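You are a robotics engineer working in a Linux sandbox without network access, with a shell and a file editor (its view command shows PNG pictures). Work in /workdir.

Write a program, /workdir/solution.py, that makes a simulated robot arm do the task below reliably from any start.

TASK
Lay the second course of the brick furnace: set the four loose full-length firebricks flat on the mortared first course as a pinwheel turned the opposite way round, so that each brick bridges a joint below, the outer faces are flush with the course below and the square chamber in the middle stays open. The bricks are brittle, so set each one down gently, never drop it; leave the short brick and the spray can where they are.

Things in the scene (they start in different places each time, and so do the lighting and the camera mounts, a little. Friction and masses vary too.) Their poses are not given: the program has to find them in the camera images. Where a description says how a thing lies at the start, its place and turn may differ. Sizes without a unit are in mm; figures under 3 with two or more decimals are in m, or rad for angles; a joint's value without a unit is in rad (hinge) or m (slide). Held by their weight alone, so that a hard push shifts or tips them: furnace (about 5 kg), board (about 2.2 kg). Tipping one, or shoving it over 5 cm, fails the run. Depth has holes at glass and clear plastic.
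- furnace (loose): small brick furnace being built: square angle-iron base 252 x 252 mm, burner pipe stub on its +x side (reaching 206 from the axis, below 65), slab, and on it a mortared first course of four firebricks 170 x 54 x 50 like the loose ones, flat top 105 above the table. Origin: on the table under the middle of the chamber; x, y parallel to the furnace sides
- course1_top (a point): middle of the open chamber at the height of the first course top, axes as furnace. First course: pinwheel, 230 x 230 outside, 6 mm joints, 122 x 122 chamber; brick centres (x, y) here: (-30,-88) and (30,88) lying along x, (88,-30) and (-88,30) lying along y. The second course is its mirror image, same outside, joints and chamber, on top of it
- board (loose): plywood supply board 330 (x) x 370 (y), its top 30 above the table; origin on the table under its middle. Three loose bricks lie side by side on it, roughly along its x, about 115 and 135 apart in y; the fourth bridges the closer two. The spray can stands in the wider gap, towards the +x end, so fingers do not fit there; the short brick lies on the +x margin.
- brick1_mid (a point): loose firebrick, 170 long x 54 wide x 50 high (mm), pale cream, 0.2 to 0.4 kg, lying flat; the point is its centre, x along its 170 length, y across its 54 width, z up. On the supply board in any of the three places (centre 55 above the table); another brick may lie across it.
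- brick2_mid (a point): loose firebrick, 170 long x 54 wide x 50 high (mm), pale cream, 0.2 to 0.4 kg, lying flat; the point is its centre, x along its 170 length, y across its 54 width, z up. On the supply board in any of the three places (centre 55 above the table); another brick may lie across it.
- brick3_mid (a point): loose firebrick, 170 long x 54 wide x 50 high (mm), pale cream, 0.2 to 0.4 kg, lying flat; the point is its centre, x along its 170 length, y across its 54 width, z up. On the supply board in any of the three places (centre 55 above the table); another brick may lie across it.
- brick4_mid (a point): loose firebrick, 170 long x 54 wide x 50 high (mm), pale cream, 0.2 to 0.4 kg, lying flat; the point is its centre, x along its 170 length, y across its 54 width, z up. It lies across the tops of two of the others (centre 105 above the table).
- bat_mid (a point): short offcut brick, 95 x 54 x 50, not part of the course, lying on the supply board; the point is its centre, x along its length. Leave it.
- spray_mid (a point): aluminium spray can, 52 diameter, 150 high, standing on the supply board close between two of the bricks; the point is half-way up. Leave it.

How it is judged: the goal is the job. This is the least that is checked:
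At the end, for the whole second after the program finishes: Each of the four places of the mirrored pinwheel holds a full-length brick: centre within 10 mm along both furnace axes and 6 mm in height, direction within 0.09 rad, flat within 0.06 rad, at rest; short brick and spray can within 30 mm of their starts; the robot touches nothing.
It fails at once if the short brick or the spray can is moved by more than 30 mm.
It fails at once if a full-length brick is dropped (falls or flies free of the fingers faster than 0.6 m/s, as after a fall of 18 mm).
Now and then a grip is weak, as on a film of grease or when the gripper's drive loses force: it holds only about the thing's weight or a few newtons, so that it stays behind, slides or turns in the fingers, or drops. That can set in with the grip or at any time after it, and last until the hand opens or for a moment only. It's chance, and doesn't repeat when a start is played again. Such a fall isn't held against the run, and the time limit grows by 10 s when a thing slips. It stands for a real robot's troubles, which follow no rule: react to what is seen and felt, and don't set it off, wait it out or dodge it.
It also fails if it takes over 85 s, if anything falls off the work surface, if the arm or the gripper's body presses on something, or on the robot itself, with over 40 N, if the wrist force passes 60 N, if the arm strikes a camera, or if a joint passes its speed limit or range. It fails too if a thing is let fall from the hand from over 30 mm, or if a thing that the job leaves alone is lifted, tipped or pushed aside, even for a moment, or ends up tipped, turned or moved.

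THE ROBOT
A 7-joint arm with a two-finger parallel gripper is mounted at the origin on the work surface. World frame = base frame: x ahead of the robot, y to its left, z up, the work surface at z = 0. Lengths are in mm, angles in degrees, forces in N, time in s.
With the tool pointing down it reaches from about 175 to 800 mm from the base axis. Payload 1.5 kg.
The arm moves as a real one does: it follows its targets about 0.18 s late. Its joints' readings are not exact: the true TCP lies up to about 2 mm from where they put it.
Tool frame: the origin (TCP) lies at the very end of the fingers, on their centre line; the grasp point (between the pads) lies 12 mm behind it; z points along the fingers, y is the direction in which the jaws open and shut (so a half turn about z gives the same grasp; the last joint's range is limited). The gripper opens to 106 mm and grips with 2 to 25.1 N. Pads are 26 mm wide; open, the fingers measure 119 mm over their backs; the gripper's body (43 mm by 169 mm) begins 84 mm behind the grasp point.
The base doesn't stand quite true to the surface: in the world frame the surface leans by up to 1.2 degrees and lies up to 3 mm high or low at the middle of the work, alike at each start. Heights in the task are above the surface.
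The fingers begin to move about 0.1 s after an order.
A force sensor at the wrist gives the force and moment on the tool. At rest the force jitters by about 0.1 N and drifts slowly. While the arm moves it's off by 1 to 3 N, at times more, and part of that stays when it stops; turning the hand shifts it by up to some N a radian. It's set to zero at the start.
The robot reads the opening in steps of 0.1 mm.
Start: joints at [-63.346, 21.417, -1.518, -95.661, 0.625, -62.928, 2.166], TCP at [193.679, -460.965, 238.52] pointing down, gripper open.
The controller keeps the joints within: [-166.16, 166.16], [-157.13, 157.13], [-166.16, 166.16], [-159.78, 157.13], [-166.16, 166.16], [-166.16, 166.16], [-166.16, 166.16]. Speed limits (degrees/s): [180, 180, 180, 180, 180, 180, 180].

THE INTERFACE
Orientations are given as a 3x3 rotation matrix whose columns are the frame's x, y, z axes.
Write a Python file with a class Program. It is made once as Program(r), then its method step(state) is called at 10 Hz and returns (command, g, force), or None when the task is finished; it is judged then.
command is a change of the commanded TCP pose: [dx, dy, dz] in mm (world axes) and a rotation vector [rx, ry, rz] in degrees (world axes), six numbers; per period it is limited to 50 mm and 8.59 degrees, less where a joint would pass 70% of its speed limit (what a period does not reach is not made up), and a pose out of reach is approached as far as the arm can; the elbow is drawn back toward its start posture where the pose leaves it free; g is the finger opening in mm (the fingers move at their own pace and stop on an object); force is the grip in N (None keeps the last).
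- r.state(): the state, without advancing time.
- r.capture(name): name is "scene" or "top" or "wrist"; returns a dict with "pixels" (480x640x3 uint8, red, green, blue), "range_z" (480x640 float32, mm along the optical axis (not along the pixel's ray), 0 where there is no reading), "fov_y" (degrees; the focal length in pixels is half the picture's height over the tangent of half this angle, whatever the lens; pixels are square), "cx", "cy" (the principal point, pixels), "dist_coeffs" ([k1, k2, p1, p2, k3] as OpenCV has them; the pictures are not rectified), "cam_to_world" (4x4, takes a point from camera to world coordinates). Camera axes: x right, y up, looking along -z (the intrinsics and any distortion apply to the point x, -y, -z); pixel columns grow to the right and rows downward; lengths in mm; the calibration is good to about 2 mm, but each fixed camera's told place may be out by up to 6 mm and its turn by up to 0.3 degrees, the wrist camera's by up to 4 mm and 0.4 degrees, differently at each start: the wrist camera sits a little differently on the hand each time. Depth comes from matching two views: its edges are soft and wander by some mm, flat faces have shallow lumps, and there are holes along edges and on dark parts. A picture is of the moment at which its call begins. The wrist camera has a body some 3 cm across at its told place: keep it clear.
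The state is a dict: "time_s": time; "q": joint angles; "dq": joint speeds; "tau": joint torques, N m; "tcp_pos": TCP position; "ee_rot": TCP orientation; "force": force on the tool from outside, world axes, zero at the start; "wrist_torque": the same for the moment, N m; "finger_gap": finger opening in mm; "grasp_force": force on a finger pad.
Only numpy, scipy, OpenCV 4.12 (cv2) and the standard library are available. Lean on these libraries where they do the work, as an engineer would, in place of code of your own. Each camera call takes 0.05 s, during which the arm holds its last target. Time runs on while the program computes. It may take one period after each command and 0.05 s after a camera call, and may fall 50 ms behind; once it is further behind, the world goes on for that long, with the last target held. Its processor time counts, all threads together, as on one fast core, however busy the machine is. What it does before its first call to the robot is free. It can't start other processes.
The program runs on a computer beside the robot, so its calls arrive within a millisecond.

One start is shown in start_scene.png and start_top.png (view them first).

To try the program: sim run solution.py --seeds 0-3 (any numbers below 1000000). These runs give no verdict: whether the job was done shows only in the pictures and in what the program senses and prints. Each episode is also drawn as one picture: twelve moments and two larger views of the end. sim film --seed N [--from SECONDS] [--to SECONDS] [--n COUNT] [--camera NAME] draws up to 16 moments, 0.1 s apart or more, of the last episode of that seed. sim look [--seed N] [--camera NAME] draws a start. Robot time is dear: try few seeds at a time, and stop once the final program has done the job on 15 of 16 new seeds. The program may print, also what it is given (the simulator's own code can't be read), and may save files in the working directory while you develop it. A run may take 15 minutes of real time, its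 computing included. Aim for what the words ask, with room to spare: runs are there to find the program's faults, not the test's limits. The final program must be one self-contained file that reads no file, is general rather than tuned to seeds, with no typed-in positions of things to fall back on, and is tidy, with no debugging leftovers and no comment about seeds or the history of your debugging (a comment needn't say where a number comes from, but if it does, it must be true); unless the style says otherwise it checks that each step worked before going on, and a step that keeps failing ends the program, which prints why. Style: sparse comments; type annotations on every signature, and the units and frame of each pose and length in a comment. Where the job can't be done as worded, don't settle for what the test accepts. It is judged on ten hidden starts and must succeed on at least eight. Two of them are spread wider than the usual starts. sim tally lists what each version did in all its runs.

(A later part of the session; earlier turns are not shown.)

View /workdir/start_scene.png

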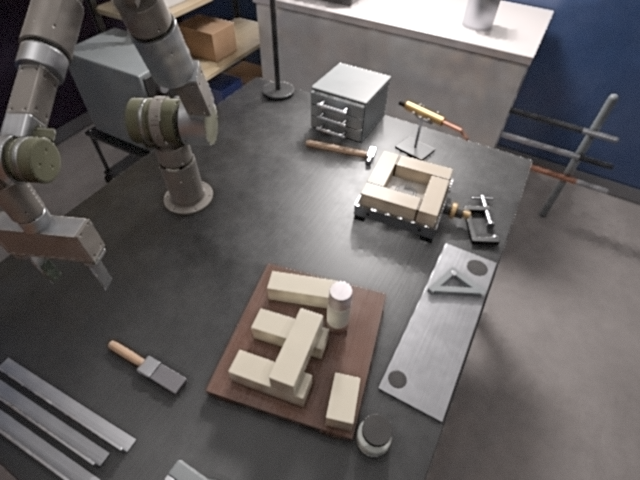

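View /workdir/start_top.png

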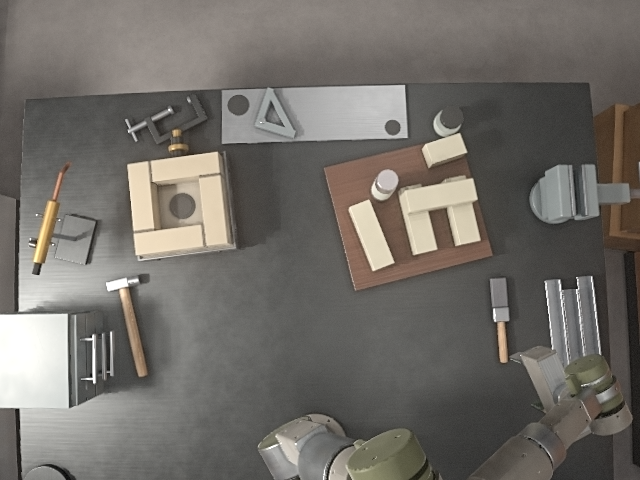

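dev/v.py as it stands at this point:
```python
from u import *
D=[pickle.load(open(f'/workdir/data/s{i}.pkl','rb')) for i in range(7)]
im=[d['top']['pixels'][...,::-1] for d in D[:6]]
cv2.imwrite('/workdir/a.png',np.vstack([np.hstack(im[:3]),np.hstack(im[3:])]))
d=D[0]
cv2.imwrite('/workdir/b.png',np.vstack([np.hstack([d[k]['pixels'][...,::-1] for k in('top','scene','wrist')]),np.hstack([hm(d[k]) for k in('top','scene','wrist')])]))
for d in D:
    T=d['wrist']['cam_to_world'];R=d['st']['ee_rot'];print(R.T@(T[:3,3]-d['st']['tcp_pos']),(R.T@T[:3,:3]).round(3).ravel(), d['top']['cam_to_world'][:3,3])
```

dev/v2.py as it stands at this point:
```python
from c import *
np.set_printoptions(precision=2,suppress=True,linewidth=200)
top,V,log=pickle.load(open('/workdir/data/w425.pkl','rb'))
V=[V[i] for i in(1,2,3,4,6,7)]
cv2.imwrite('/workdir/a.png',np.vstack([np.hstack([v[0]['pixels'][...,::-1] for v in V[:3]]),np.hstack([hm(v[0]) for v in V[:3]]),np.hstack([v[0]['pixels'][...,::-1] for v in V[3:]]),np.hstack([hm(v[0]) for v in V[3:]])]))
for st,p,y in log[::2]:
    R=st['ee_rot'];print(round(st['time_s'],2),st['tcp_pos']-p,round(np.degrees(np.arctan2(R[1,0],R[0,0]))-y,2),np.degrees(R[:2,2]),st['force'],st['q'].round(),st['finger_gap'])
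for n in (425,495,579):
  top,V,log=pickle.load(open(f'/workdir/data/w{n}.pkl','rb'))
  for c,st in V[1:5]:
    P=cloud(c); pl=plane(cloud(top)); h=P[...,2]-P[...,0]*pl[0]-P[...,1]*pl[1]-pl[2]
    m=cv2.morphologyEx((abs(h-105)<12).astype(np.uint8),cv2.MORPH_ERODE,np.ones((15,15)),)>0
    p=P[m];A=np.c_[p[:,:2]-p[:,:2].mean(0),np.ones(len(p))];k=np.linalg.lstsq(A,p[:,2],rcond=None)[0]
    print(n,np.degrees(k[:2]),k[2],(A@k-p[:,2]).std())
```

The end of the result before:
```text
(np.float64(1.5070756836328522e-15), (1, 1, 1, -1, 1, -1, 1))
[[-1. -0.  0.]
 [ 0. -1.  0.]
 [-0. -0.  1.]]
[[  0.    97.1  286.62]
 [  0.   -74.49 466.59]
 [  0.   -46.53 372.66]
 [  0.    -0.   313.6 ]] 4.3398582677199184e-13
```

```bash
cd /workdir; cat > solution.py <<'E'
"""Lay the second course of the brick furnace as a mirrored pinwheel.

Lengths are in mm, angles in degrees, forces in N, times in s. A pose is a 4x4 matrix.
Unless noted, poses and points are in the table frame: the world frame, levelled so that the
work surface is z = 0. A brick's pose is the middle of its upper face, x along it, z out of it.
"""
from __future__ import annotations

import itertools
from typing import Any, Callable, Generator, NamedTuple

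import cv2
import numpy as np
from scipy.optimize import least_squares
from scipy.spatial.transform import Rotation

Array = np.ndarray
Steps = Generator[Array, None, Any]

PERIOD = 0.1
TIME_LIMIT = 85.0
MAX_MISHAPS = 6

LENGTH, WIDTH, HEIGHT = 170.0, 54.0, 50.0  # brick, mm
OUTSIDE, CHAMBER = 230.0, 122.0  # sides of a course, mm
COURSE_TOP, CAN_TOP = 105.0, 180.0  # mm above the table
CAN_RADIUS = 26.0  # mm
CARRY_HEIGHT = CAN_TOP + 22.0  # underside of a carried brick, mm above the table
LOOK_HEIGHT = 150.0  # TCP above the face looked at, mm
GRASP_POINT = 12.0  # mm behind the TCP
FULL_GAP, RELEASE_GAP = 106.0, 76.0  # mm
GRIP = 25.0
MAX_TWIST = 145.0  # hand yaw away from the arm's azimuth
SHOULDER, UPPER_ARM, FOREARM, HAND = 287.0, 467.0, 373.0, 314.0  # arm links, mm
MAX_STRETCH = 805.0  # shoulder to wrist, mm

DOWN = np.diag([1.0, -1.0, -1.0, 1.0])  # tool pointing down, in a frame with z up
inv = np.linalg.inv


class Mishap(Exception):
    """A step went wrong and can be tried again."""


class GiveUp(Exception):
    """The job cannot be finished."""


def pose(x: float = 0, y: float = 0, z: float = 0,
         yaw: float = 0, pitch: float = 0, roll: float = 0) -> Array:
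    out = np.eye(4)
    out[:3, :3] = Rotation.from_euler("ZYX", [yaw, pitch, roll], degrees=True).as_matrix()
    out[:3, 3] = x, y, z
    return out


def apply(frame: Array, points: Array) -> Array:
    frame = frame.astype(np.float32)
    return (points.reshape(-1, 3) @ frame[:3, :3].T + frame[:3, 3]).reshape(points.shape)


def wrap(angle: float, span: float = 360.0) -> float:
    return (angle + span / 2) % span - span / 2


def bearing(vector: Array) -> float:
    return float(np.degrees(np.arctan2(vector[1], vector[0])))


def tilt(frame: Array) -> float:
    return float(np.degrees(np.arccos(min(1.0, abs(frame[2, 2])))))


def spacing(a: Array, b: Array) -> float:
    """Horizontal distance between two poses, mm."""
    return float(np.linalg.norm(a[:2, 3] - b[:2, 3]))


def twist(tool: Array) -> float:
    return wrap(bearing(tool[:, 0]) - bearing(tool[:, 3]))


def coordinates(tool: Array) -> Array:
    """Tool pose as x, y, z (mm) and yaw, pitch, roll, the yaw unwrapped as the last joint goes."""
    _, pitch, roll = Rotation.from_matrix((tool @ DOWN)[:3, :3]).as_euler("ZYX", degrees=True)
    return np.r_[tool[:3, 3], bearing(tool[:, 3]) + twist(tool), pitch, roll]


def stretch(tool: Array) -> float:
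    """Distance from shoulder to wrist, mm."""
    return float(np.linalg.norm(tool[:3, 3] - HAND * tool[:3, 2] - [0, 0, SHOULDER]))


def within_reach(tool: Array) -> Array:
    tool = tool.copy()
    while stretch(tool) > MAX_STRETCH - 15:
        tool[:2, 3] *= 0.99
    return tool


def cruise_time(start: Array, end: Array, speed: float) -> float:
    """Time between two sets of tool coordinates at `speed` (mm/s), sparing the joints."""
    way = np.linspace(start, end, 7)
    span = np.array([stretch(pose(*c) @ DOWN) for c in way])
    cosine = (span ** 2 - UPPER_ARM ** 2 - FOREARM ** 2) / (2 * UPPER_ARM * FOREARM)
    elbow = np.degrees(np.arccos(np.clip(cosine, -1, 1)))
    azimuth = np.array([bearing(c) for c in way])
    joints = 6 * np.abs(np.diff([elbow, azimuth, way[:, 3] - azimuth])).max()
    return max(np.linalg.norm(end[:3] - start[:3]) / speed,
               np.linalg.norm(end[3:] - start[3:]) / 80.0, joints / 100.0, 1e-3)


def fit_plane(points: Array, guess: Array) -> Array:
    """The pose `guess`, tipped and raised onto the plane through `points`."""
    local = apply(inv(guess), points)
    design = np.c_[local[:, :2], np.ones(len(local))]
    a, b, c = np.linalg.lstsq(design, local[:, 2], rcond=None)[0]
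    return guess @ pose(z=c, pitch=-np.degrees(np.arctan(a)), roll=np.degrees(np.arctan(b)))


def box_distance(xy: Array, length: float, width: float) -> Array:
    """Signed distance to a centred rectangle, mm, negative inside."""
    return np.maximum(np.abs(xy[..., 0]) - length / 2, np.abs(xy[..., 1]) - width / 2)


def brick_outline(xy: Array) -> Array:
    return box_distance(xy, LENGTH, WIDTH)


def course_outline(xy: Array) -> Array:
    return np.maximum(box_distance(xy, OUTSIDE, OUTSIDE), -box_distance(xy, CHAMBER, CHAMBER))


def morph(mask: Array, operation: int, size: int) -> Array:
    return cv2.morphologyEx(mask.astype(np.uint8), operation, np.ones((size, size), np.uint8)) > 0


def pixel_rays(shot: dict, stride: int) -> Array:
    """Ray of every `stride`-th pixel in the camera frame, scaled to unit depth."""
    rows, cols = shot["range_z"].shape
    focal = rows / 2 / np.tan(np.radians(shot["fov_y"]) / 2)
    matrix = np.array([[focal, 0, shot["cx"]], [0, focal, shot["cy"]], [0, 0, 1]])
    grid = np.dstack(np.meshgrid(np.arange(0, cols, stride), np.arange(0, rows, stride)))
    flat = cv2.undistortPoints(grid.reshape(-1, 1, 2).astype(np.float32), matrix,
                               np.asarray(shot["dist_coeffs"])).reshape(grid.shape)
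    return np.dstack([flat[..., 0], -flat[..., 1], -np.ones_like(flat[..., 0])])


class View(NamedTuple):
    points: Array  # per pixel, mm, NaN without depth
    rays: Array  # per pixel, camera frame
    depth: Array  # mm along the optical axis
    colour: Array
    camera: Array  # pose of the camera in the frame of `points`

    def moved(self, frame: Array) -> View:
        return self._replace(points=apply(frame, self.points), camera=frame @ self.camera)

    def solid(self, jump: float) -> Array:
        """Pixels away from depth steps of over `jump` mm, along which points float."""
        step = cv2.morphologyEx(self.depth, cv2.MORPH_GRADIENT, np.ones((3, 3), np.uint8))
        return (step < jump) & (self.depth > 0)


class Face(NamedTuple):
    pose: Array
    cover: float  # share of the unhidden outline that lies in the face's plane
    seen: float  # share of the outline's area that was measured
    width: float  # mm between the long edges, for a brick


def fit_face(view: View, guess: Array, outline: Callable[[Array], Array], area: float) -> Face | None:
    """Refine the pose of a flat face of known outline and `area` (mm^2) from its depth edges."""
    local = apply(inv(guess), view.points)
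    core = view.points[(outline(local) < -8) & (np.abs(local[..., 2]) < 14)][::3]
    face = guess
    for band in (14, 6, 3):
        core = core[np.abs(apply(inv(face), core)[:, 2]) < band]
        if len(core) < 50:
            return None
        face = fit_plane(core, face)
    height = apply(inv(face), view.points)[..., 2]
    camera = (inv(face) @ view.camera).astype(np.float32)
    rays = view.rays @ camera[:3, :3].T
    hits = camera[:2, 3] - rays[..., :2] * (camera[2, 3] / rays[..., 2:])
    level = morph(np.abs(height) < 3.5, cv2.MORPH_CLOSE, 3)
    hidden = morph(morph(height > 10, cv2.MORPH_OPEN, 3), cv2.MORPH_DILATE, 9)
    edge = hits[level & ~morph(level, cv2.MORPH_ERODE, 3) & ~hidden]

    def shifted(xy: Array, p: Array) -> Array:
        cos, sin = np.cos(np.radians(p[2])), np.sin(np.radians(p[2]))
        return (xy - p[:2]) @ np.array([[cos, -sin], [sin, cos]])

    p = np.zeros(4)  # x, y, yaw, and how far the soft edges lie inside the outline
    for gate, scale in ((14, 3.0), (5, 1.0)):
        near = edge[np.abs(outline(shifted(edge, p))) < gate]
        if len(near) < 60:
            return None
        p = least_squares(lambda q: np.r_[outline(shifted(near, q)) + q[3], 0.05 * q], p,
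                          loss="cauchy", f_scale=scale, max_nfev=15).x
    inside = (outline(shifted(hits, p)) < -3) & ~hidden
    pixel_area = np.abs(np.linalg.det(np.stack(np.gradient(hits, axis=(0, 1)), -1)[inside & level]))
    return Face(face @ pose(p[0], p[1], 0, p[2]), float(level[inside].mean()),
                float(pixel_area.sum() / area), WIDTH - 2 * p[3])


def fit_brick(view: View, guess: Array) -> Face | None:
    face = fit_face(view, guess, brick_outline, (LENGTH - 6) * (WIDTH - 6))
    return face if face and face.cover > 0.93 and face.seen > 0.4 else None


def find_table(view: View) -> Array:
    """Pose of the work surface in the frame of the view."""
    points = view.points[::4, ::4].reshape(-1, 3)
    points = points[(np.linalg.norm(points[:, :2], axis=1) < 750) & (points[:, 0] > 100)]
    table = np.eye(4)
    for band in (28, 14, 9, 6, 4, 3):
        table = fit_plane(points[np.abs(apply(inv(table), points)[:, 2]) < band], table)
    return table


def patches(view: View, height: float) -> list[tuple[Array, tuple]]:
    """Mask and bounding rectangle (mm) of each patch at `height` within the arm's reach."""
    mask = np.abs(view.points[..., 2] - height) < 11
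    mask &= np.hypot(view.points[..., 0], view.points[..., 1]) < 950
    count, labels, stats, _ = cv2.connectedComponentsWithStats(morph(mask, cv2.MORPH_OPEN, 3).astype(np.uint8))
    masks = [labels == i for i in range(1, count) if stats[i, cv2.CC_STAT_AREA] > 80]
    return [(m, cv2.minAreaRect(view.points[m][:, :2].astype(np.float32))) for m in masks]


def find_furnace(view: View) -> tuple[Array, Array]:
    """Pose of the middle of the first course's top, and that course's colour."""
    for mask, (centre, size, angle) in patches(view, COURSE_TOP):
        if np.abs(np.array(size) - OUTSIDE).max() < 25:
            return pose(*centre, COURSE_TOP, angle), np.median(view.colour[mask], axis=0)
    raise Mishap("the furnace is not to be seen")


def find_tall_things(view: View) -> Array:
    """Points on the spray can and on whatever else stands taller than the supply of bricks."""
    z = view.points[..., 2]
    points = [view.points[view.solid(25) & (z > 145) & (z < 215)]]
    turn = np.linspace(0, 2 * np.pi, 60)
    for _, (centre, size, _) in patches(view, CAN_TOP):
        if max(size) < 2 * CAN_RADIUS + 15:
            rim = centre + CAN_RADIUS * np.c_[np.cos(turn), np.sin(turn)]
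            points += [np.c_[centre + share * (rim - centre), np.full(60, CAN_TOP)] for share in (0.5, 0.8, 1)]
    return np.vstack(points)


def match_bricks(points: Array, plane: Array) -> list[Array]:
    """Poses of the brick-sized rectangles that the coplanar `points` fill."""
    cell = 3.0  # mm
    xy = apply(inv(plane), points)[:, :2]
    half = int(np.linalg.norm(xy, axis=1).max() / cell) + 8
    image = np.zeros((2 * half + 1,) * 2, np.uint8)
    image[tuple((np.round(xy / cell).astype(int) + half).T[::-1])] = 1
    image = morph(image, cv2.MORPH_CLOSE, 3).astype(np.float32)
    found = []
    while image.sum() * cell ** 2 > 0.7 * LENGTH * WIDTH:
        best = (0.0, 0.0, plane)
        for angle in range(0, 180, 3):
            turn = cv2.getRotationMatrix2D((half, half), angle, 1)
            turned = cv2.warpAffine(image, turn, image.shape)
            inner = cv2.blur(turned, (55, 17), borderType=cv2.BORDER_CONSTANT)
            outer = cv2.blur(turned, (63, 25), borderType=cv2.BORDER_CONSTANT)
            around = (outer * 63 * 25 - inner * 55 * 17) / (63 * 25 - 55 * 17)
            _, score, _, (col, row) = cv2.minMaxLoc(inner - 0.3 * around)
            if score > best[0]:
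                x, y = (cv2.invertAffineTransform(turn) @ [col, row, 1] - half) * cell
                best = (score, inner[row, col], pose(x, y, 0, angle))
        score, filled, place = best
        if filled < 0.78 or score < 0.74:
            break
        found.append(plane @ place)
        corners = cv2.boxPoints((tuple(place[:2, 3] / cell + half), (60, 20), bearing(place[:, 0])))
        cv2.fillConvexPoly(image, np.round(corners).astype(np.int32), 0)
    return found


def find_bricks(view: View, mask: Array) -> list[Array]:
    """Rough poses of the uncovered full-length bricks among the pixels of `mask`, level or leaning."""
    rows, cols = np.nonzero(mask)
    points = view.points[rows, cols]
    left = mask & morph(view.solid(18), cv2.MORPH_CLOSE, 3)
    found: list[Array] = []
    for _ in range(14):
        _, room, _, (col, row) = cv2.minMaxLoc(cv2.distanceTransform(left.astype(np.uint8), cv2.DIST_L2, 3))
        if room < 4:
            break
        left[max(row - 4, 0):row + 5, max(col - 4, 0):col + 5] = False
        seed = view.points[row, col]
        away = np.linalg.norm(points - seed, axis=1)
        plane, member = pose(*seed), away < 20
        for radius in (45, 100, 260):
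            if member.sum() < 20:
                break
            plane = fit_plane(points[member], plane)
            member = (np.abs(apply(inv(plane), points)[:, 2]) < 5) & (away < radius)
            flat = np.zeros(mask.shape, np.uint8)
            flat[rows[member], cols[member]] = 1
            labels = cv2.connectedComponents(morph(flat, cv2.MORPH_OPEN, 2).astype(np.uint8))[1]
            member &= labels[rows, cols] == labels[row, col]
        left[rows[member], cols[member]] = False
        if member.sum() >= 200 and tilt(plane) < 48:
            plane[:3, 3] = points[member].mean(axis=0)
            found += [b for b in match_bricks(points[member], plane) if all(spacing(b, f) > 20 for f in found)]
    return found


def measure_held(view: View, expected: Array) -> Array | None:
    """Pose of the brick between the fingers; `view` and both poses are in the tool frame."""
    x, y, z = np.moveaxis(view.points, -1, 0)
    strip = (np.abs(y) < 17) & (z > -110) & (z < 110)
    near = view.points[strip & (np.hypot(x, z + GRASP_POINT) < 55) & view.solid(8)]
    if len(near) < 200:
        return None
    face = pose(z=float(np.median(near[:, 2]))) @ DOWN
    for band in (60, 8, 3):
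        near = near[np.abs(apply(inv(face), near)[:, 2]) < band]
        if len(near) < 150:
            return None
        face = fit_plane(near, face)
    local = apply(inv(face), view.points)
    on_face = strip & (np.abs(local[..., 2]) < 3.5)
    face = fit_plane(view.points[on_face], face)
    face = pose(z=face[2, 3], pitch=-np.degrees(np.arctan2(face[2, 0], face[0, 0]))) @ DOWN
    local = apply(inv(face), view.points)
    on_face = morph(strip & (np.abs(local[..., 2]) < 3.5), cv2.MORPH_OPEN, 3)
    if on_face.any() and not on_face[:3].any():
        ends = [local[on_face & (np.abs(y - lane) < 3), 0] for lane in (-10, -5, 0, 5, 10)]
        ends = [e.max() for e in ends if e.size]
        if ends:
            return face @ pose(np.median(ends) - LENGTH / 2)
    # With its end out of sight, the brick is taken to have turned about the grasp point.
    pivot = [0, 0, -GRASP_POINT, 1]
    return face @ pose((inv(face) @ pivot)[0] - (inv(expected) @ pivot)[0])


def lattice(*axes: Array) -> Array:
    return np.stack(np.meshgrid(*axes), -1).reshape(-1, 3)


def finger_points(gap: float) -> Array:
    """Points on the fingers in the tool frame, mm."""
    sides = np.array([gap / 2 + 3, gap / 2 + 7])
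    return lattice(np.linspace(-13, 13, 5), np.r_[sides, -sides], np.arange(0, -97, -8))


def body_points(camera: Array) -> Array:
    """Points on the gripper's body and around the wrist camera in the tool frame, mm."""
    body = lattice(np.linspace(-22, 22, 5), np.linspace(-85, 85, 25), np.array([-96, -120, -145]))
    cube = np.array([-16, 0, 16])
    return np.vstack([body, camera[:3, 3] + lattice(cube, cube, cube)])


class Clearance:
    """Sideways distance to the obstacles around a place, each taken as solid down to the table."""

    CELL, HALF, LAYER = 2.0, 90, 4.0  # mm, cells, mm

    def __init__(self, obstacles: Array, centre: Array) -> None:
        self.centre = centre[:2]
        cells = self.cells(obstacles)
        keep = ((cells >= 0) & (cells <= 2 * self.HALF)).all(axis=1)
        heights = np.zeros((2 * self.HALF + 1,) * 2, np.float32)
        np.maximum.at(heights, tuple(cells[keep].T), obstacles[keep, 2].astype(np.float32))
        self.layers = self.CELL * np.array([
            np.minimum(cv2.distanceTransform((heights < z).astype(np.uint8), cv2.DIST_L2, 5), 50)
            for z in np.arange(0, 240, self.LAYER)])

    def cells(self, points: Array) -> Array:
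        return np.round((points[:, :2] - self.centre) / self.CELL).astype(int) + self.HALF

    def around(self, points: Array, headroom: float) -> float:
        """Least distance (mm) to anything that comes within `headroom` mm of the points' height."""
        layer = np.clip((points[:, 2] - headroom) // self.LAYER, 0, len(self.layers) - 1).astype(int)
        i, j = np.clip(self.cells(points), 0, 2 * self.HALF).T
        return float(self.layers[layer, i, j].min())


class Program:
    def __init__(self, r: Any) -> None:
        self.robot = r
        self.state: dict = {}
        self.table = np.eye(4)  # world frame
        self.mount = np.eye(4)  # wrist camera in the tool frame
        self.top_fix = np.eye(4)  # from the top camera's world frame to the table frame
        self.target = np.zeros(6)  # commanded tool coordinates
        self.gap = FULL_GAP
        self.holding = False
        self.rays: dict[str, Array] = {}
        self.furnace = np.eye(4)  # middle of the first course's top
        self.colour = np.zeros(3)
        self.tall = np.zeros((0, 3))
        self.slots: list[Array] = []  # brick poses of the second course, x toward the corner end
        self.laid: dict[int, Array] = {}  # measured brick pose by slot
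        self.steps = self.job()

    def step(self, state: dict) -> tuple[Array, float, float] | None:
        self.state = state
        try:
            return next(self.steps), self.gap, GRIP
        except StopIteration:
            return None
        except GiveUp as reason:
            print(f"Stopped: {reason}")
            return None

    # Motion

    def tool(self) -> Array:
        world = np.eye(4)
        world[:3, :3], world[:3, 3] = self.state["ee_rot"], self.state["tcp_pos"]
        return inv(self.table) @ world

    def commanded(self) -> Array:
        return pose(*self.target) @ DOWN

    def command(self, target: Array) -> Steps:
        old = self.table @ self.commanded()
        self.target = target
        new = self.table @ self.commanded()
        turn = Rotation.from_matrix(new[:3, :3] @ old[:3, :3].T).as_rotvec(degrees=True)
        yield np.r_[new[:3, 3] - old[:3, 3], turn]
        if self.holding and self.state["finger_gap"] < HEIGHT - 6:
            raise Mishap("the brick slipped out of the fingers")

    def wait(self, periods: int) -> Steps:
        for _ in range(periods):
            yield from self.command(self.target)

    def move(self, *waypoints: Array, speed: float = 450.0, max_push: float = 25.0) -> Steps:
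        """Follow straight legs through tool poses with rounded corners; stop on a collision."""
        ramp_time, overlap = 0.36, 0.22
        start, force = self.target, self.state["force"]
        legs, here, begin, finish = [], start, 0.0, 0.0
        for there in map(coordinates, waypoints):
            cruise = cruise_time(here, there, speed)
            ramp = min(ramp_time, np.sqrt(cruise * ramp_time * speed / 450))
            cruise = max(cruise, ramp)
            legs.append((there - here, begin, cruise, ramp))
            finish = max(finish, begin + cruise + ramp)
            here, begin = there, finish - min(overlap, ramp)

        def progress(t: float, cruise: float, ramp: float) -> float:
            s = np.maximum(t - np.array([0, ramp, cruise, cruise + ramp]), 0) ** 2
            return (s[0] - s[1] - s[2] + s[3]) / (2 * ramp * cruise)

        periods = int(np.ceil(finish / PERIOD))
        for t in np.linspace(0, finish, periods + 1)[1:]:
            yield from self.command(start + sum(d * progress(t - t0, c, r) for d, t0, c, r in legs))
            if np.linalg.norm(self.state["force"] - force) > max_push:
                yield from self.command(coordinates(pose(z=3) @ self.tool()))
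                raise Mishap("the hand ran into something")

    def settle(self, creep: float = 1.0) -> Steps:
        """Wait until the hand moves less than `creep` mm in a period."""
        for count in range(10):
            before = coordinates(self.tool())
            yield from self.wait(1)
            if count and np.linalg.norm((coordinates(self.tool()) - before) * [1, 1, 1, 2, 2, 2]) < creep:
                return

    def arrive(self) -> Steps:
        """Come to rest, making up for whatever motion the controller has cut off."""
        goal = self.commanded()
        for _ in range(3):
            yield from self.settle()
            if np.linalg.norm(coordinates(self.tool()) - self.target) < 1.5:
                return
            yield from self.settle(0.3)
            self.target = coordinates(self.tool())
            yield from self.move(goal)
        raise Mishap("the arm cannot reach its target")

    def raised(self, height: float) -> Array:
        """The commanded tool pose, lifted to at least `height` mm."""
        return pose(z=max(height - self.target[2], 0)) @ self.commanded()

    # Perception

    def capture(self, name: str) -> View:
        """A picture with its points in the tool frame (wrist camera) or the world frame."""
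        shot = self.robot.capture(name)
        stride = 2 if name == "wrist" else 1
        if name not in self.rays:
            self.rays[name] = pixel_rays(shot, stride)
        depth = shot["range_z"][::stride, ::stride]
        depth = np.where(depth > 0, depth, cv2.medianBlur(np.ascontiguousarray(depth), 3))
        points = self.rays[name] * np.where(depth > 0, depth, np.float32("nan"))[..., None]
        view = View(points, self.rays[name], depth, shot["pixels"][::stride, ::stride], np.eye(4))
        return view.moved(self.mount if name == "wrist" else shot["cam_to_world"])

    def wrist_view(self) -> View:
        self.state = self.robot.state()
        return self.capture("wrist").moved(self.tool())

    def loose_pixels(self, view: View) -> Array:
        """Brick-coloured pixels that belong to neither the first course nor a laid brick."""
        z = view.points[..., 2]
        mask = (z > 15) & (z < 235) & (np.hypot(view.points[..., 0], view.points[..., 1]) < 900)
        mask &= view.colour[..., 1] > 0.45 * self.colour[1]
        points, ratio = view.points[mask], (view.colour[mask] + 1.0) / self.colour
        keep = ratio.max(axis=1) < 1.3 * ratio.min(axis=1)
        local = apply(inv(self.furnace), points)
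        keep &= ~((np.abs(course_outline(local) + 27) < 40) & (local[:, 2] < 7))
        for brick in self.laid.values():
            local = apply(inv(brick), points)
            keep &= ~((brick_outline(local) < 4) & (local[:, 2] < 7))
        mask[mask] = keep
        return mask

    def survey(self) -> Steps:
        """Find the furnace from above, then calibrate the cameras on it."""
        self.state = self.robot.state()
        self.mount = inv(self.tool()) @ self.robot.capture("wrist")["cam_to_world"]
        top = self.capture("top")
        self.top_fix = inv(find_table(top))
        top = top.moved(self.top_fix)
        rough, self.colour = find_furnace(top)
        guess = inv(self.top_fix) @ rough
        yield from self.wait(1)
        self.target = coordinates(self.tool())

        tools, sights = [], []
        for turn in (-70, 70):
            above = pose(*guess[:2, 3], guess[2, 3] + 215, bearing(guess[:, 3]) + turn) @ DOWN
            yield from self.move(self.raised(260), within_reach(above))
            yield from self.arrive()
            face = fit_face(self.wrist_view(), guess, course_outline, (OUTSIDE - 6) ** 2 - (CHAMBER + 6) ** 2)
            if face is None or face.cover < 0.9 or face.seen < 0.5:
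                raise Mishap("the wrist camera does not find the first course")
            guess = face.pose
            tools.append(self.tool())
            sights.append(inv(self.tool()) @ face.pose)

        # The camera's mounting error turns with the hand, the furnace does not.
        def correction(p: Array) -> Array:
            pivot = pose(*self.mount[:3, 3])
            return pivot @ pose(p[0], p[1], 0, 0, p[2], p[3]) @ inv(pivot)

        def mismatch(p: Array) -> Array:
            a, b = (tool @ correction(p) @ sight for tool, sight in zip(tools, sights))
            return np.r_[(a - b)[:2, 3], 300 * (a - b)[:2, 2], p * [0.05, 0.05, 0.8, 0.8]]

        fix = correction(least_squares(mismatch, np.zeros(4)).x)
        self.mount = fix @ self.mount
        both = np.array([tool @ fix @ sight for tool, sight in zip(tools, sights)])
        furnace = pose(*both[:, :3, 3].mean(axis=0))
        furnace[:3, :3] = Rotation.from_matrix(both[:, :3, :3]).mean().as_matrix()
        self.furnace = pose(*furnace[:2, 3], COURSE_TOP, bearing(furnace[:, 0]))
        self.table = furnace @ inv(self.furnace)
        self.target = coordinates(inv(self.table) @ self.commanded())
        shift = pose(*(self.furnace - rough)[:3, 3])
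        self.top_fix = shift @ self.top_fix
        self.tall = find_tall_things(top.moved(shift))
        along, across = (OUTSIDE - LENGTH) / 2, (OUTSIDE - WIDTH) / 2
        self.slots = [self.furnace @ pose(yaw=90 * k) @ pose(along, -across, HEIGHT) for k in range(4)]

    def inspect(self) -> Steps:
        """Look down on the furnace and note which places hold a well-laid brick."""
        yaw = bearing(self.furnace[:, 3]) + np.clip(twist(self.commanded()), -130, 130)
        above = pose(*self.furnace[:2, 3], COURSE_TOP + HEIGHT + LOOK_HEIGHT + 10, yaw) @ pose(10) @ DOWN
        yield from self.move(self.raised(COURSE_TOP + HEIGHT + 65), within_reach(above))
        self.gap = FULL_GAP
        yield from self.settle(2.5)
        view = self.wrist_view()
        limit = 4.5 if self.state["time_s"] < TIME_LIMIT - 14 else 8.0
        self.laid = {}
        for index, slot in enumerate(self.slots):
            face = fit_brick(view, slot)
            if face is not None:
                error = inv(slot) @ face.pose
                if (np.abs(error[:2, 3]).max() < limit and abs(bearing(error[:, 0])) < limit / 2
                        and abs(error[2, 3]) < 3 and tilt(error) < 2):
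                    self.laid[index] = face.pose

    def loose_bricks(self) -> list[Array]:
        """Bricks still to lay: first any that lie on the furnace, then from the top down."""
        for name in ("top", "scene"):
            view = self.capture(name).moved(self.top_fix)
            bricks = find_bricks(view, self.loose_pixels(view))
            if bricks:
                return sorted(bricks, key=lambda b: (spacing(b, self.furnace) > OUTSIDE * 0.8,
                                                     -round(b[2, 3] / 25), spacing(b, self.furnace)))
        return []

    def look_at(self, guess: Array) -> Generator[Array, None, tuple[Face, View]]:
        """Hover over a roughly known brick and measure it."""
        height = max(guess[2, 3] + LOOK_HEIGHT, CAN_TOP + 45)
        options = [within_reach(pose(*guess[:2, 3], height, bearing(guess[:, 0]) + turn) @ pose(10) @ DOWN)
                   for turn in (0, 180)]
        above = min(options, key=lambda t: (abs(twist(t)) > MAX_TWIST - 5, abs(coordinates(t)[3] - self.target[3])))
        self.gap = FULL_GAP
        yield from self.move(above)
        yield from self.arrive()
        view = self.wrist_view()
        face = fit_brick(view, guess)
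        if face is None:
            nearby = sorted(find_bricks(view, self.loose_pixels(view)), key=lambda b: spacing(b, guess))
            face = fit_brick(view, nearby[0]) if nearby else None
        if face is None or face.seen < 0.75:
            raise Mishap("the wrist camera does not find the brick")
        return face, view

    def held_brick(self, expected: Array) -> Array:
        """Pose of the held brick in the tool frame."""
        held = measure_held(self.capture("wrist"), expected)
        if held is None:
            raise Mishap("the brick is not in the fingers")
        return held

    # Picking and laying

    def plan_grasp(self, brick: Array, view: View) -> tuple[Array, float]:
        """Tool pose and finger opening (mm) that keep clear of the neighbours, near the brick's middle."""
        seen = view.solid(10) & (view.points[..., 2] < self.target[2] - 25)
        obstacles = np.vstack([view.points[seen], self.tall])
        local = apply(inv(brick), obstacles)
        clearance = Clearance(obstacles[(brick_outline(local) > 4) | (local[:, 2] > 10)], brick[:3, 3])
        body = body_points(self.mount)
        fingers = {gap: finger_points(gap) for gap in (78.0, 70.0, 64.0)}
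        choices = []
        for flip, lean, offset, depth in itertools.product(
                (0, 180), (0, -10, 10, -20, 20, -30, 30), (0, -8, 8, -16, 16, -30, 30, -45, 45), (25, 18, 10)):
            cost = abs(lean) / 12 + abs(offset) / 7 + (25 - depth) / 6
            choices.append((cost, flip, lean, offset, depth))
        best_score, best = -np.inf, None
        for cost, flip, lean, offset, depth in sorted(choices):
            if 10 - cost < best_score:
                break
            tool = brick @ pose(yaw=flip) @ pose(offset, 0, -depth, 0, lean) @ DOWN @ pose(z=GRASP_POINT)
            if abs(twist(tool)) > MAX_TWIST or tilt(tool) > 42 or stretch(tool) > MAX_STRETCH + 15:
                continue
            cost += abs(coordinates(tool)[3] - self.target[3]) / 60 + max(tilt(tool) - 20, 0) / 8
            body_room = clearance.around(apply(tool, body), 8) - 4
            for gap, points in fingers.items():
                room = min(body_room, clearance.around(apply(tool, points), 2), (gap - WIDTH) / 2, 10)
                if room >= 2 and room - cost > best_score:
                    best_score, best = room - cost, (tool, gap)
        if best is None:
            raise Mishap("there is no room for the fingers beside the brick")
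        return best

    def pick(self, guess: Array) -> Generator[Array, None, Array]:
        """Grip a brick and lift it a little; returns its pose in the tool frame."""
        face, view = yield from self.look_at(guess)
        grasp, self.gap = self.plan_grasp(face.pose, view)
        back = np.array([0, 0, 1.0]) - grasp[2, 1] * grasp[:3, 1]  # upward, in the plane of the pads
        over = pose(*back * 50) @ grasp
        lined_up = pose(z=max(self.target[2] - over[2, 3] - 25, 0)) @ over
        yield from self.move(lined_up, over, speed=350)
        yield from self.move(grasp, speed=130, max_push=10)
        yield from self.settle(2.0)
        self.gap = 0.0
        for _ in range(12):
            yield from self.wait(1)
            if self.state["grasp_force"] > 0.7 * GRIP:
                break
        if abs(self.state["finger_gap"] - WIDTH) > 7:
            raise Mishap("the fingers did not close on the brick")
        self.holding = True
        yield from self.move(pose(*back * 30) @ grasp, speed=200)
        return inv(grasp) @ face.pose @ pose(yaw=0 if face.pose[:3, 0] @ grasp[:3, 0] > 0 else 180)

    def choose_slot(self, held: Array, source: Array) -> Array:
        """Brick pose in a free place, turned whichever way suits the arm and the fingers."""
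        options = []
        for index, flip in itertools.product(set(range(4)) - set(self.laid), (0, 180)):
            slot = self.slots[index]
            tool = slot @ pose(yaw=flip) @ inv(held)
            fingers = apply(inv(slot) @ tool, finger_points(RELEASE_GAP))
            corner = (CHAMBER - OUTSIDE + LENGTH) / 2  # the next brick's side, mm along the slot
            cramped = (index + 1) % 4 in self.laid and fingers[fingers[:, 2] < 5, 0].max() > corner - 6
            blocked = abs(twist(tool)) > MAX_TWIST or stretch(pose(z=65) @ tool) > MAX_STRETCH + 20
            cost = abs(coordinates(tool)[3] - self.target[3]) + 500 * (spacing(slot, source) > 40)
            options.append(((blocked, cramped, cost), slot @ pose(yaw=flip)))
        return min(options, key=lambda option: option[0])[1]

    def set_down(self, place: Array, held: Array) -> Steps:
        """Lower the held brick onto `place`, following it as it shifts in the fingers, and let go."""
        for height in (HEIGHT + 14, 4):
            for _ in range(4):
                goal = pose(z=height) @ place @ inv(held)
                if tilt(goal) > 55:
                    raise GiveUp("the brick hangs too steeply in the fingers to be set down")
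                yield from self.move(goal, speed=130, max_push=10)
                yield from self.arrive()
                before, held = held, self.held_brick(held)
                change = inv(before) @ held
                if np.linalg.norm(change[:3, 3]) < 1.5 and tilt(change) < 1:
                    break
        rest = self.state["force"][2]
        for height in np.arange(2.5, -5, -1.0):
            yield from self.command(coordinates(pose(z=height) @ place @ inv(held)))
            if self.state["force"][2] - rest > 2.5:
                break
        yield from self.command(coordinates(self.tool()))
        self.holding, self.gap = False, RELEASE_GAP
        yield from self.wait(3)

    def lay(self, guess: Array) -> Steps:
        held = yield from self.pick(guess)
        place = self.choose_slot(held, guess)
        rise = CARRY_HEIGHT + HEIGHT - (self.commanded() @ held)[2, 3]
        yield from self.move(self.raised(self.target[2] + rise), speed=350)
        held = self.held_brick(held)
        yield from self.move(pose(z=CARRY_HEIGHT - COURSE_TOP) @ place @ inv(held))
        held = self.held_brick(held)
        yield from self.set_down(place, held)

    def job(self) -> Steps:
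        try:
            yield from self.survey()
        except Mishap as reason:
            raise GiveUp(reason) from None
        mishaps = 0
        while len(self.laid) < 4:
            count = len(self.laid)
            try:
                bricks = self.loose_bricks()
                if not bricks:
                    raise Mishap("no loose brick is to be seen")
                yield from self.lay(bricks[0])
                yield from self.inspect()
                if len(self.laid) <= count:
                    raise Mishap("the brick does not lie true")
            except Mishap as reason:
                mishaps += 1
                print(f"{self.state['time_s']:.1f} s: {reason}")
                if mishaps > MAX_MISHAPS:
                    raise GiveUp(f"too many mishaps, the last: {reason}") from None
                self.holding, self.gap = False, RELEASE_GAP
                yield from self.wait(3)
                yield from self.inspect()
        print(f"Second course laid after {self.state['time_s']:.1f} s")
E
cat > dev/off.py <<'E'
import sys,pickle,time,numpy as np
sys.path.insert(0,'/workdir')
import solution as S
np.set_printoptions(precision=2,suppress=True,linewidth=200)
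class R:
    def capture(s,n): return s.d[n]
def c6(T): return np.r_[T[:3,3],S.Rotation.from_matrix(T[:3,:3]).as_euler('ZYX',degrees=True)]
if __name__=='__main__':
  for i in range(7):
    r=R(); r.d=pickle.load(open(f'/workdir/data/s{i}.pkl','rb')); p=S.Program(r)
    t=time.time();top=p.capture('top'); p.top_fix=S.inv(S.find_table(top)); top=top.moved(p.top_fix); p.furnace,p.colour=S.find_furnace(top); t1=time.time()
    b=p.loose_bricks(); print(p.colour,[c6(x) for x in b],len(S.find_tall_things(top)),round(t1-t,2),round(time.time()-t1,2))
    v=p.capture('scene').moved(p.top_fix); print('    scene',[c6(x) for x in S.find_bricks(v,p.loose_pixels(v))])
  for n in (425,495,579):
    top,V,log=pickle.load(open(f'/workdir/data/w{n}.pkl','rb')); r=R(); r.d={'top':top}; p=S.Program(r)
    top=p.capture('top'); p.top_fix=S.inv(S.find_table(top)); p.furnace,p.colour=S.find_furnace(top.moved(p.top_fix)); g=S.inv(p.top_fix)@p.furnace; print('top',c6(g))
    for c,st in V[1:5]:
        r.d['wrist']=c; p.mount=c['cam_to_world']; t=time.time(); f=S.fit_face(p.capture('wrist'),g,S.course_outline,224**2-128**2); print(c6(f.pose),f[1:],round(time.time()-t,3))
    g=S.inv(p.top_fix)@p.loose_bricks()[0];print('top',c6(g))
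    for c,st in V[6:]:
        r.d['wrist']=c; p.mount=c['cam_to_world']; v=p.capture('wrist'); f=S.fit_brick(v,g); t=time.time(); print(c6(f.pose),f[1:],[c6(x) for x in S.find_bricks(v,p.loose_pixels(v))],round(time.time()-t,3))
E
python3 dev/off.py
```

```text
[233. 216. 189.] [array([269.98, 588.61, 170.51,   0.03,  -0.56,  -0.3 ]), array([272.96, 645.61, 170.24,   0.03,  -0.56,  -0.3 ]), array([275.93, 702.61, 169.98,   0.03,  -0.56,  -0.3 ]), array([ 449.96, -297.62,  129.46,   99.02,    0.11,    0.9 ]), array([ 441.67, -106.81,   79.19,    6.09,   -0.06,    2.36])] 9111 0.05 0.14
    scene [array([333.33, 646.14, 166.37,  90.03,   0.03,   0.77]), array([276.33, 646.11, 167.13,  90.03,   0.03,   0.77]), array([186.34, 649.07, 168.33,  90.03,   0.03,   0.77]), array([ 454.99, -294.13,  126.87,   99.09,    0.58,    2.87])]
[229. 212. 187.] [array([232.98, 591.52, 171.14,   0.11,  -0.43,  -0.95]), array([232.88, 648.51, 170.19,   0.11,  -0.43,  -0.95]), array([ 543.1 , -256.68,  130.31,   84.04,    1.22,    0.82])] 8241 0.04 0.09
    scene [array([ 706.95, -122.61,   23.56,   77.72,   -0.4 ,    0.78]), array([330.03, 653.67, 169.53,  89.85,  -1.82,  -0.14]), array([273.02, 650.83, 169.29,  89.85,  -1.82,  -0.14]), array([216.11, 686.97, 170.3 ,  89.85,  -1.82,  -0.14]), array([ 541.65, -258.5 ,  123.49,   83.82,   -0.34,    2.15])]
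[236. 218. 190.] [array([233.83, 594.55, 169.99,  -0.14,  -0.7 ,  -0.36]), array([236.98, 651.54, 169.67,  -0.14,  -0.7 ,  -0.36]), array([ 580.74, -330.92,  130.22,   99.  ,   -0.46,   -0.97]), array([ 530.56, -151.74,   79.69,   14.95,    0.4 ,   -0.01])] 7804 0.04 0.11
    scene [array([238.28, 585.34, 179.51,   2.94,   0.43,   0.22]), array([277.3 , 644.42, 179.42,   2.94,   0.43,   0.22]), array([281.17, 739.03, 179.72, 176.94,  -0.45,  -0.18]), array([ 580.79, -339.41,  136.42,   98.97,    0.47,   -1.17])]
[218. 202. 173.] [array([280.76, 657.57, 170.48,  90.02,   0.21,   0.35]), array([223.76, 657.56, 170.83,  90.02,   0.21,   0.35]), array([166.76, 663.54, 171.15,  90.02,   0.21,   0.35]), array([467.68, 220.56, 130.12, 111.  ,  -0.27,  -0.2 ]), array([424.72, 403.39,  80.5 ,  26.99,  -0.05,   1.49]), array([592.52, 358.64,  30.52,  87.11,   1.25,   4.14])] 8777 0.04 0.13
    scene [array([334.57, 681.58, 171.78,  89.94,   1.27,  -0.96]), array([277.59, 687.62, 170.68,  89.94,   1.27,  -0.96]), array([220.56, 648.66, 170.59,  89.94,   1.27,  -0.96]), array([591.26, 409.92,  32.04, 108.15,   0.41,   2.58]), array([480.83, 207.25, 131.91, 111.01,  -0.05,   2.12])]
[237. 218. 190.] [array([226.71, 595.29, 170.36,  -0.01,  -0.24,  -0.26]), array([226.72, 652.29, 170.1 ,  -0.01,  -0.24,  -0.26]), array([229.74, 709.29, 169.85,  -0.01,  -0.24,  -0.26]), array([ 460.97, -241.18,  129.61,   66.1 ,   -1.07,   -2.44]), array([587.22, -69.59,  79.48, 155.99,  -0.78,   0.3 ]), array([458.65, -45.89,  30.39,  99.02,  -0.35,   3.86])] 9391 0.04 0.12
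    scene [array([315.12, 583.64, 171.52,   0.04,  -1.97,   0.15]), array([321.07, 640.64, 171.88,   0.04,  -1.97,   0.15]), array([282.05, 697.62, 170.69,   0.04,  -1.97,   0.15]), array([ 489.2 , -255.45,  132.81,   62.69,    0.78,    3.9 ]), array([866.34,  94.68,  18.08,  96.36,   1.33,  -1.49]), array([487.62, -50.13,  33.88, 105.16,   1.13,  -1.86]), array([ 857.84, -158.37,   18.21,   81.02,    0.08,   -0.47])]
[204. 187. 163.] [array([282.03, 643.78, 169.13,  89.99,   0.19,   0.21]), array([225.03, 643.8 , 169.34,  89.99,   0.19,   0.21]), array([168.03, 643.81, 169.55,  89.99,   0.19,   0.21]), array([455.13, 150.31, 128.99,  89.98,   0.11,  -1.48]), array([452.82, 350.35,  79.14,   2.96,  -0.23,   1.12])] 8309 0.04 0.17
    scene [array([240.81, 589.08, 171.31,   0.11,   0.49,   1.34]), array([279.71, 646.14, 172.31,   0.11,   0.49,   1.34]), array([561.15, 128.56,  30.16, 101.96,   0.21,  -0.18]), array([464.16, 150.41, 129.96,  92.92,   0.73,   1.48])]
[208. 192. 167.] [array([221.95, 629.7 , 169.87,   2.84,  -0.9 ,  -0.71]), array([224.98, 689.92, 169.23,   2.84,  -0.9 ,  -0.71]), array([549.63, -69.61,  79.1 ,   2.9 ,  -0.61,  -0.54]), array([728.69, -87.69,  29.1 ,  96.03,  -0.09,   1.51]), array([ 465.76, -217.15,   29.79,   93.02,   -0.31,    1.15])] 8041 0.04 0.14
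    scene [array([720.71, -75.96,  29.48, 107.99,  -0.32,   0.77]), array([275.45, 592.24, 173.01,  -0.05,   1.6 ,   0.02]), array([272.5 , 649.24, 173.12,  -0.05,   1.6 ,   0.02]), array([271.32, 742.6 , 173.19,   2.96,   1.6 ,   0.11]), array([ 554.43, -264.6 ,  129.25,   93.01,   -0.07,    1.03]), array([ 461.72, -188.38,   29.83,   93.04,    0.5 ,   -5.7 ])]
top [ 424.86 -183.67   98.94   20.01    0.49   -0.31]
[ 431.06 -190.72  105.46   20.53    0.4    -0.56] (0.9998179611650485, 0.9736350178718567, np.float64(49.93482378455626)) 0.023
[ 428.12 -188.29  105.52   20.47    0.56   -0.47] (0.9998184898354308, 0.9696537256240845, np.float64(49.61638259151293)) 0.015
[ 425.49 -191.2   105.48   20.55    0.63   -0.65] (0.9998793145063963, 0.984837532043457, np.float64(49.72570139324578)) 0.015
[ 425.52 -191.24  105.63   20.52    0.62   -0.64] (1.0, 0.9234809279441833, np.float64(50.46005907892164)) 0.016
top [281.78 658.92 158.54  90.02   0.68   0.7 ]
Traceback (most recent call last):
  File "/workdir/dev/off.py", line 21, in <module>
    r.d['wrist']=c; p.mount=c['cam_to_world']; v=p.capture('wrist'); f=S.fit_brick(v,g); t=time.time(); print(c6(f.pose),f[1:],[c6(x) for x in S.find_bricks(v,p.loose_pixels(v))],round(time.time()-t,3))
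                                                                                                                 ^^^^^^
AttributeError: 'NoneType' object has no attribute 'pose'
```

```bash
cd /workdir; cat > dev/col.py <<'E'
from off import *
for i in range(7):
    r=R(); r.d=pickle.load(open(f'/workdir/data/s{i}.pkl','rb')); p=S.Program(r)
    top=p.capture('top'); p.top_fix=S.inv(S.find_table(top)); top=top.moved(p.top_fix); p.furnace,p.colour=S.find_furnace(top)
    for n in ('top','scene'):
      v=p.capture(n).moved(p.top_fix); o=[]
      for h in (130,80,170,30):
        ps=[m for m,rc in S.patches(v,h) if (h in(170,30) or 40<min(rc[1])<62 and rc[0][0]<750)]
        if ps: m=max(ps,key=np.sum); o.append((h,np.median(v.colour[m],0)/p.colour))
      print(n,o)
E
cd dev; python3 col.py
```

```text
top [(130, array([0.94, 0.97, 0.98])), (80, array([0.98, 1.01, 1.02])), (170, array([0.88, 0.95, 1.06])), (30, array([0.52, 0.43, 0.41]))]
scene [(130, array([0.86, 0.88, 0.9 ])), (80, array([0.87, 0.88, 0.91])), (170, array([0.8 , 0.84, 0.95])), (30, array([0.42, 0.36, 0.35]))]
top [(130, array([0.99, 1.01, 1.02])), (80, array([1.02, 1.05, 1.06])), (170, array([0.88, 0.96, 1.07])), (30, array([0.49, 0.41, 0.39]))]
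scene [(130, array([0.95, 0.97, 0.99])), (80, array([0.93, 0.95, 0.97])), (170, array([0.84, 0.91, 1.02])), (30, array([0.4 , 0.34, 0.34]))]
top [(130, array([0.93, 0.96, 0.97])), (80, array([0.96, 0.99, 1.  ])), (170, array([1.07, 1.15, 1.28])), (30, array([0.41, 0.33, 0.31]))]
scene [(130, array([0.92, 0.95, 1.01])), (80, array([0.92, 0.96, 1.02])), (170, array([0.9 , 0.98, 1.12])), (30, array([0.39, 0.36, 0.37]))]
top [(130, array([1.1 , 1.14, 1.17])), (80, array([1.07, 1.1 , 1.14])), (170, array([0.66, 0.72, 0.84])), (30, array([0.48, 0.43, 0.43]))]
scene [(130, array([1.17, 1.24, 1.32])), (80, array([1.17, 1.26, 1.34])), (170, array([0.76, 0.82, 0.98])), (30, array([0.57, 0.49, 0.5 ]))]
top [(130, array([0.94, 0.97, 0.98])), (80, array([0.97, 1.  , 1.02])), (170, array([0.87, 0.95, 1.07])), (30, array([0.51, 0.43, 0.42]))]
scene [(80, array([0.84, 0.85, 0.89])), (170, array([0.8 , 0.86, 0.99])), (30, array([0.4 , 0.35, 0.37]))]
top [(130, array([1.16, 1.21, 1.25])), (80, array([1.15, 1.19, 1.23])), (170, array([1.18, 1.27, 1.44])), (30, array([0.61, 0.5 , 0.48]))]
scene [(130, array([1.24, 1.28, 1.36])), (80, array([1.25, 1.36, 1.51])), (170, array([1.09, 1.17, 1.33])), (30, array([0.67, 0.61, 0.64]))]
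top [(130, array([1.07, 1.1 , 1.13])), (80, array([1.08, 1.11, 1.13])), (170, array([0.98, 1.06, 1.21])), (30, array([0.59, 0.52, 0.51]))]
scene [(130, array([1.09, 1.11, 1.16])), (80, array([0.88, 0.89, 0.92])), (170, array([1.04, 1.11, 1.26])), (30, array([0.52, 0.47, 0.49]))]
```

```bash
cd /workdir; python3 - <<'E'
s=open('solution.py').read()
s=s.replace("""    found = []
    while image.sum()""","""    found: list[Array] = []
    if cell * cv2.distanceTransform(image.astype(np.uint8), cv2.DIST_L2, 3).max() > 1.15 * WIDTH:
        return found
    while image.sum()""")
s=s.replace("keep = ratio.max(axis=1) < 1.3 * ratio.min(axis=1)","keep = (ratio[:, 1] > 0.92 * ratio[:, 0]) & (ratio[:, 2] < 1.22 * ratio[:, 0])")
s=s.replace("for _ in range(14):","for _ in range(20):")
s=s.replace("if member.sum() >= 200 and tilt(plane) < 48:","if member.sum() >= 200 and tilt(plane) < 48 and points[member, 2].mean() > HEIGHT - 10:")
open('solution.py','w').write(s)
E
python3 dev/off.py
```

```text
[233. 216. 189.] [array([ 449.96, -297.62,  129.46,   99.02,    0.11,    0.9 ]), array([ 441.67, -106.81,   79.19,    6.09,   -0.06,    2.36])] 9111 0.05 0.07
    scene [array([333.33, 646.14, 166.37,  90.03,   0.03,   0.77]), array([276.33, 646.11, 167.13,  90.03,   0.03,   0.77]), array([186.34, 649.07, 168.33,  90.03,   0.03,   0.77]), array([ 454.99, -294.13,  126.87,   99.09,    0.58,    2.87])]
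[229. 212. 187.] [array([333.93, 637.09, 170.85,  90.02,   0.21,  -0.61]), array([ 543.1 , -256.68,  130.31,   84.04,    1.22,    0.82])] 8241 0.04 0.05
    scene [array([330.03, 653.67, 169.53,  89.85,  -1.82,  -0.14]), array([273.02, 650.83, 169.29,  89.85,  -1.82,  -0.14]), array([216.11, 686.97, 170.3 ,  89.85,  -1.82,  -0.14]), array([ 541.65, -258.5 ,  123.49,   83.82,   -0.34,    2.15])]
[236. 218. 190.] [array([234.26, 597.54, 169.53, 176.99,  -0.47,   0.05]), array([ 580.74, -330.92,  130.22,   99.  ,   -0.46,   -0.97]), array([ 530.56, -151.74,   79.69,   14.95,    0.4 ,   -0.01])] 7804 0.04 0.07
    scene [array([ 580.79, -339.41,  136.42,   98.97,    0.47,   -1.17])]
[218. 202. 173.] [array([467.68, 220.56, 130.12, 111.  ,  -0.27,  -0.2 ]), array([424.72, 403.39,  80.5 ,  26.99,  -0.05,   1.49])] 8777 0.04 0.05
    scene [array([480.83, 207.25, 131.91, 111.01,  -0.05,   2.12])]
[237. 218. 190.] [array([ 460.97, -241.18,  129.61,   66.1 ,   -1.07,   -2.44]), array([587.22, -69.59,  79.48, 155.99,  -0.78,   0.3 ])] 9391 0.04 0.06
    scene [array([ 489.2 , -255.45,  132.81,   62.69,    0.78,    3.9 ])]
[204. 187. 163.] [array([455.13, 150.31, 128.99,  89.98,   0.11,  -1.48]), array([452.82, 350.35,  79.14,   2.96,  -0.23,   1.12])] 8309 0.04 0.06
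    scene [array([464.16, 150.41, 129.96,  92.92,   0.73,   1.48])]
[208. 192. 167.] [array([549.63, -69.61,  79.1 ,   2.9 ,  -0.61,  -0.54])] 8041 0.04 0.06
    scene [array([275.12, 592.5 , 173.01,  -0.05,   1.6 ,   0.02]), array([272.17, 649.5 , 173.12,  -0.05,   1.6 ,   0.02]), array([275.22, 706.5 , 173.06,  -0.05,   1.6 ,   0.02]), array([ 554.43, -264.6 ,  129.25,   93.01,   -0.07,    1.03])]
top [ 424.86 -183.67   98.94   20.01    0.49   -0.31]
[ 431.06 -190.72  105.46   20.53    0.4    -0.56] (0.9998179611650485, 0.9736350178718567, np.float64(49.93482378455626)) 0.027
[ 428.12 -188.29  105.52   20.47    0.56   -0.47] (0.9998184898354308, 0.9696537256240845, np.float64(49.61638259151293)) 0.017
[ 425.49 -191.2   105.48   20.55    0.63   -0.65] (0.9998793145063963, 0.984837532043457, np.float64(49.72570139324578)) 0.017
[ 425.52 -191.24  105.63   20.52    0.62   -0.64] (1.0, 0.9234809279441833, np.float64(50.46005907892164)) 0.018
top [468.47 221.6  120.53 111.     0.03   0.3 ]
[472.33 214.02 125.06 110.45   0.64   0.81] (0.9993235625704623, 0.9990800023078918, np.float64(49.91370192965967)) [array([472.93, 214.02, 124.97, 111.  ,   0.64,   0.88])] 0.04
[473.81 216.79 124.94 110.64   0.42   0.69] (1.0, 1.0001912117004395, np.float64(50.441151935585424)) [array([424.01, 399.19,  73.3 ,  29.53,   0.71,   0.84]), array([473.53, 216.7 , 124.89, 111.  ,   0.41,   0.43])] 0.052
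[473.91 216.94 125.05 110.74   0.44   0.55] (1.0, 1.000217318534851, np.float64(50.881916982972896)) [array([474.14, 216.26, 124.99, 111.01,   0.4 ,   0.5 ])] 0.059
top [495.1  325.81  99.91  68.51   0.77   0.07]
[487.65 326.31  99.56  68.07   0.43  -0.06] (0.9993801909012024, 0.9891588687896729, np.float64(49.306034539443175)) 0.023
[487.7  323.36  99.58  67.88   0.63   0.29] (0.9982665758682597, 0.9888302087783813, np.float64(49.451497544421755)) 0.015
[490.65 323.83  99.55  67.92   0.99   0.11] (0.9991345737775854, 0.9787237048149109, np.float64(49.80713367306513)) 0.016
[490.75 323.98  99.57  67.77   0.98   0.15] (1.0, 0.9345248937606812, np.float64(50.777926425377785)) 0.018
top [235.28 599.52 162.74 176.98  -0.78   0.76]
Traceback (most recent call last):
  File "/workdir/dev/off.py", line 21, in <module>
    r.d['wrist']=c; p.mount=c['cam_to_world']; v=p.capture('wrist'); f=S.fit_brick(v,g); t=time.time(); print(c6(f.pose),f[1:],[c6(x) for x in S.find_bricks(v,p.loose_pixels(v))],round(time.time()-t,3))
                                                                                                                 ^^^^^^
AttributeError: 'NoneType' object has no attribute 'pose'
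```

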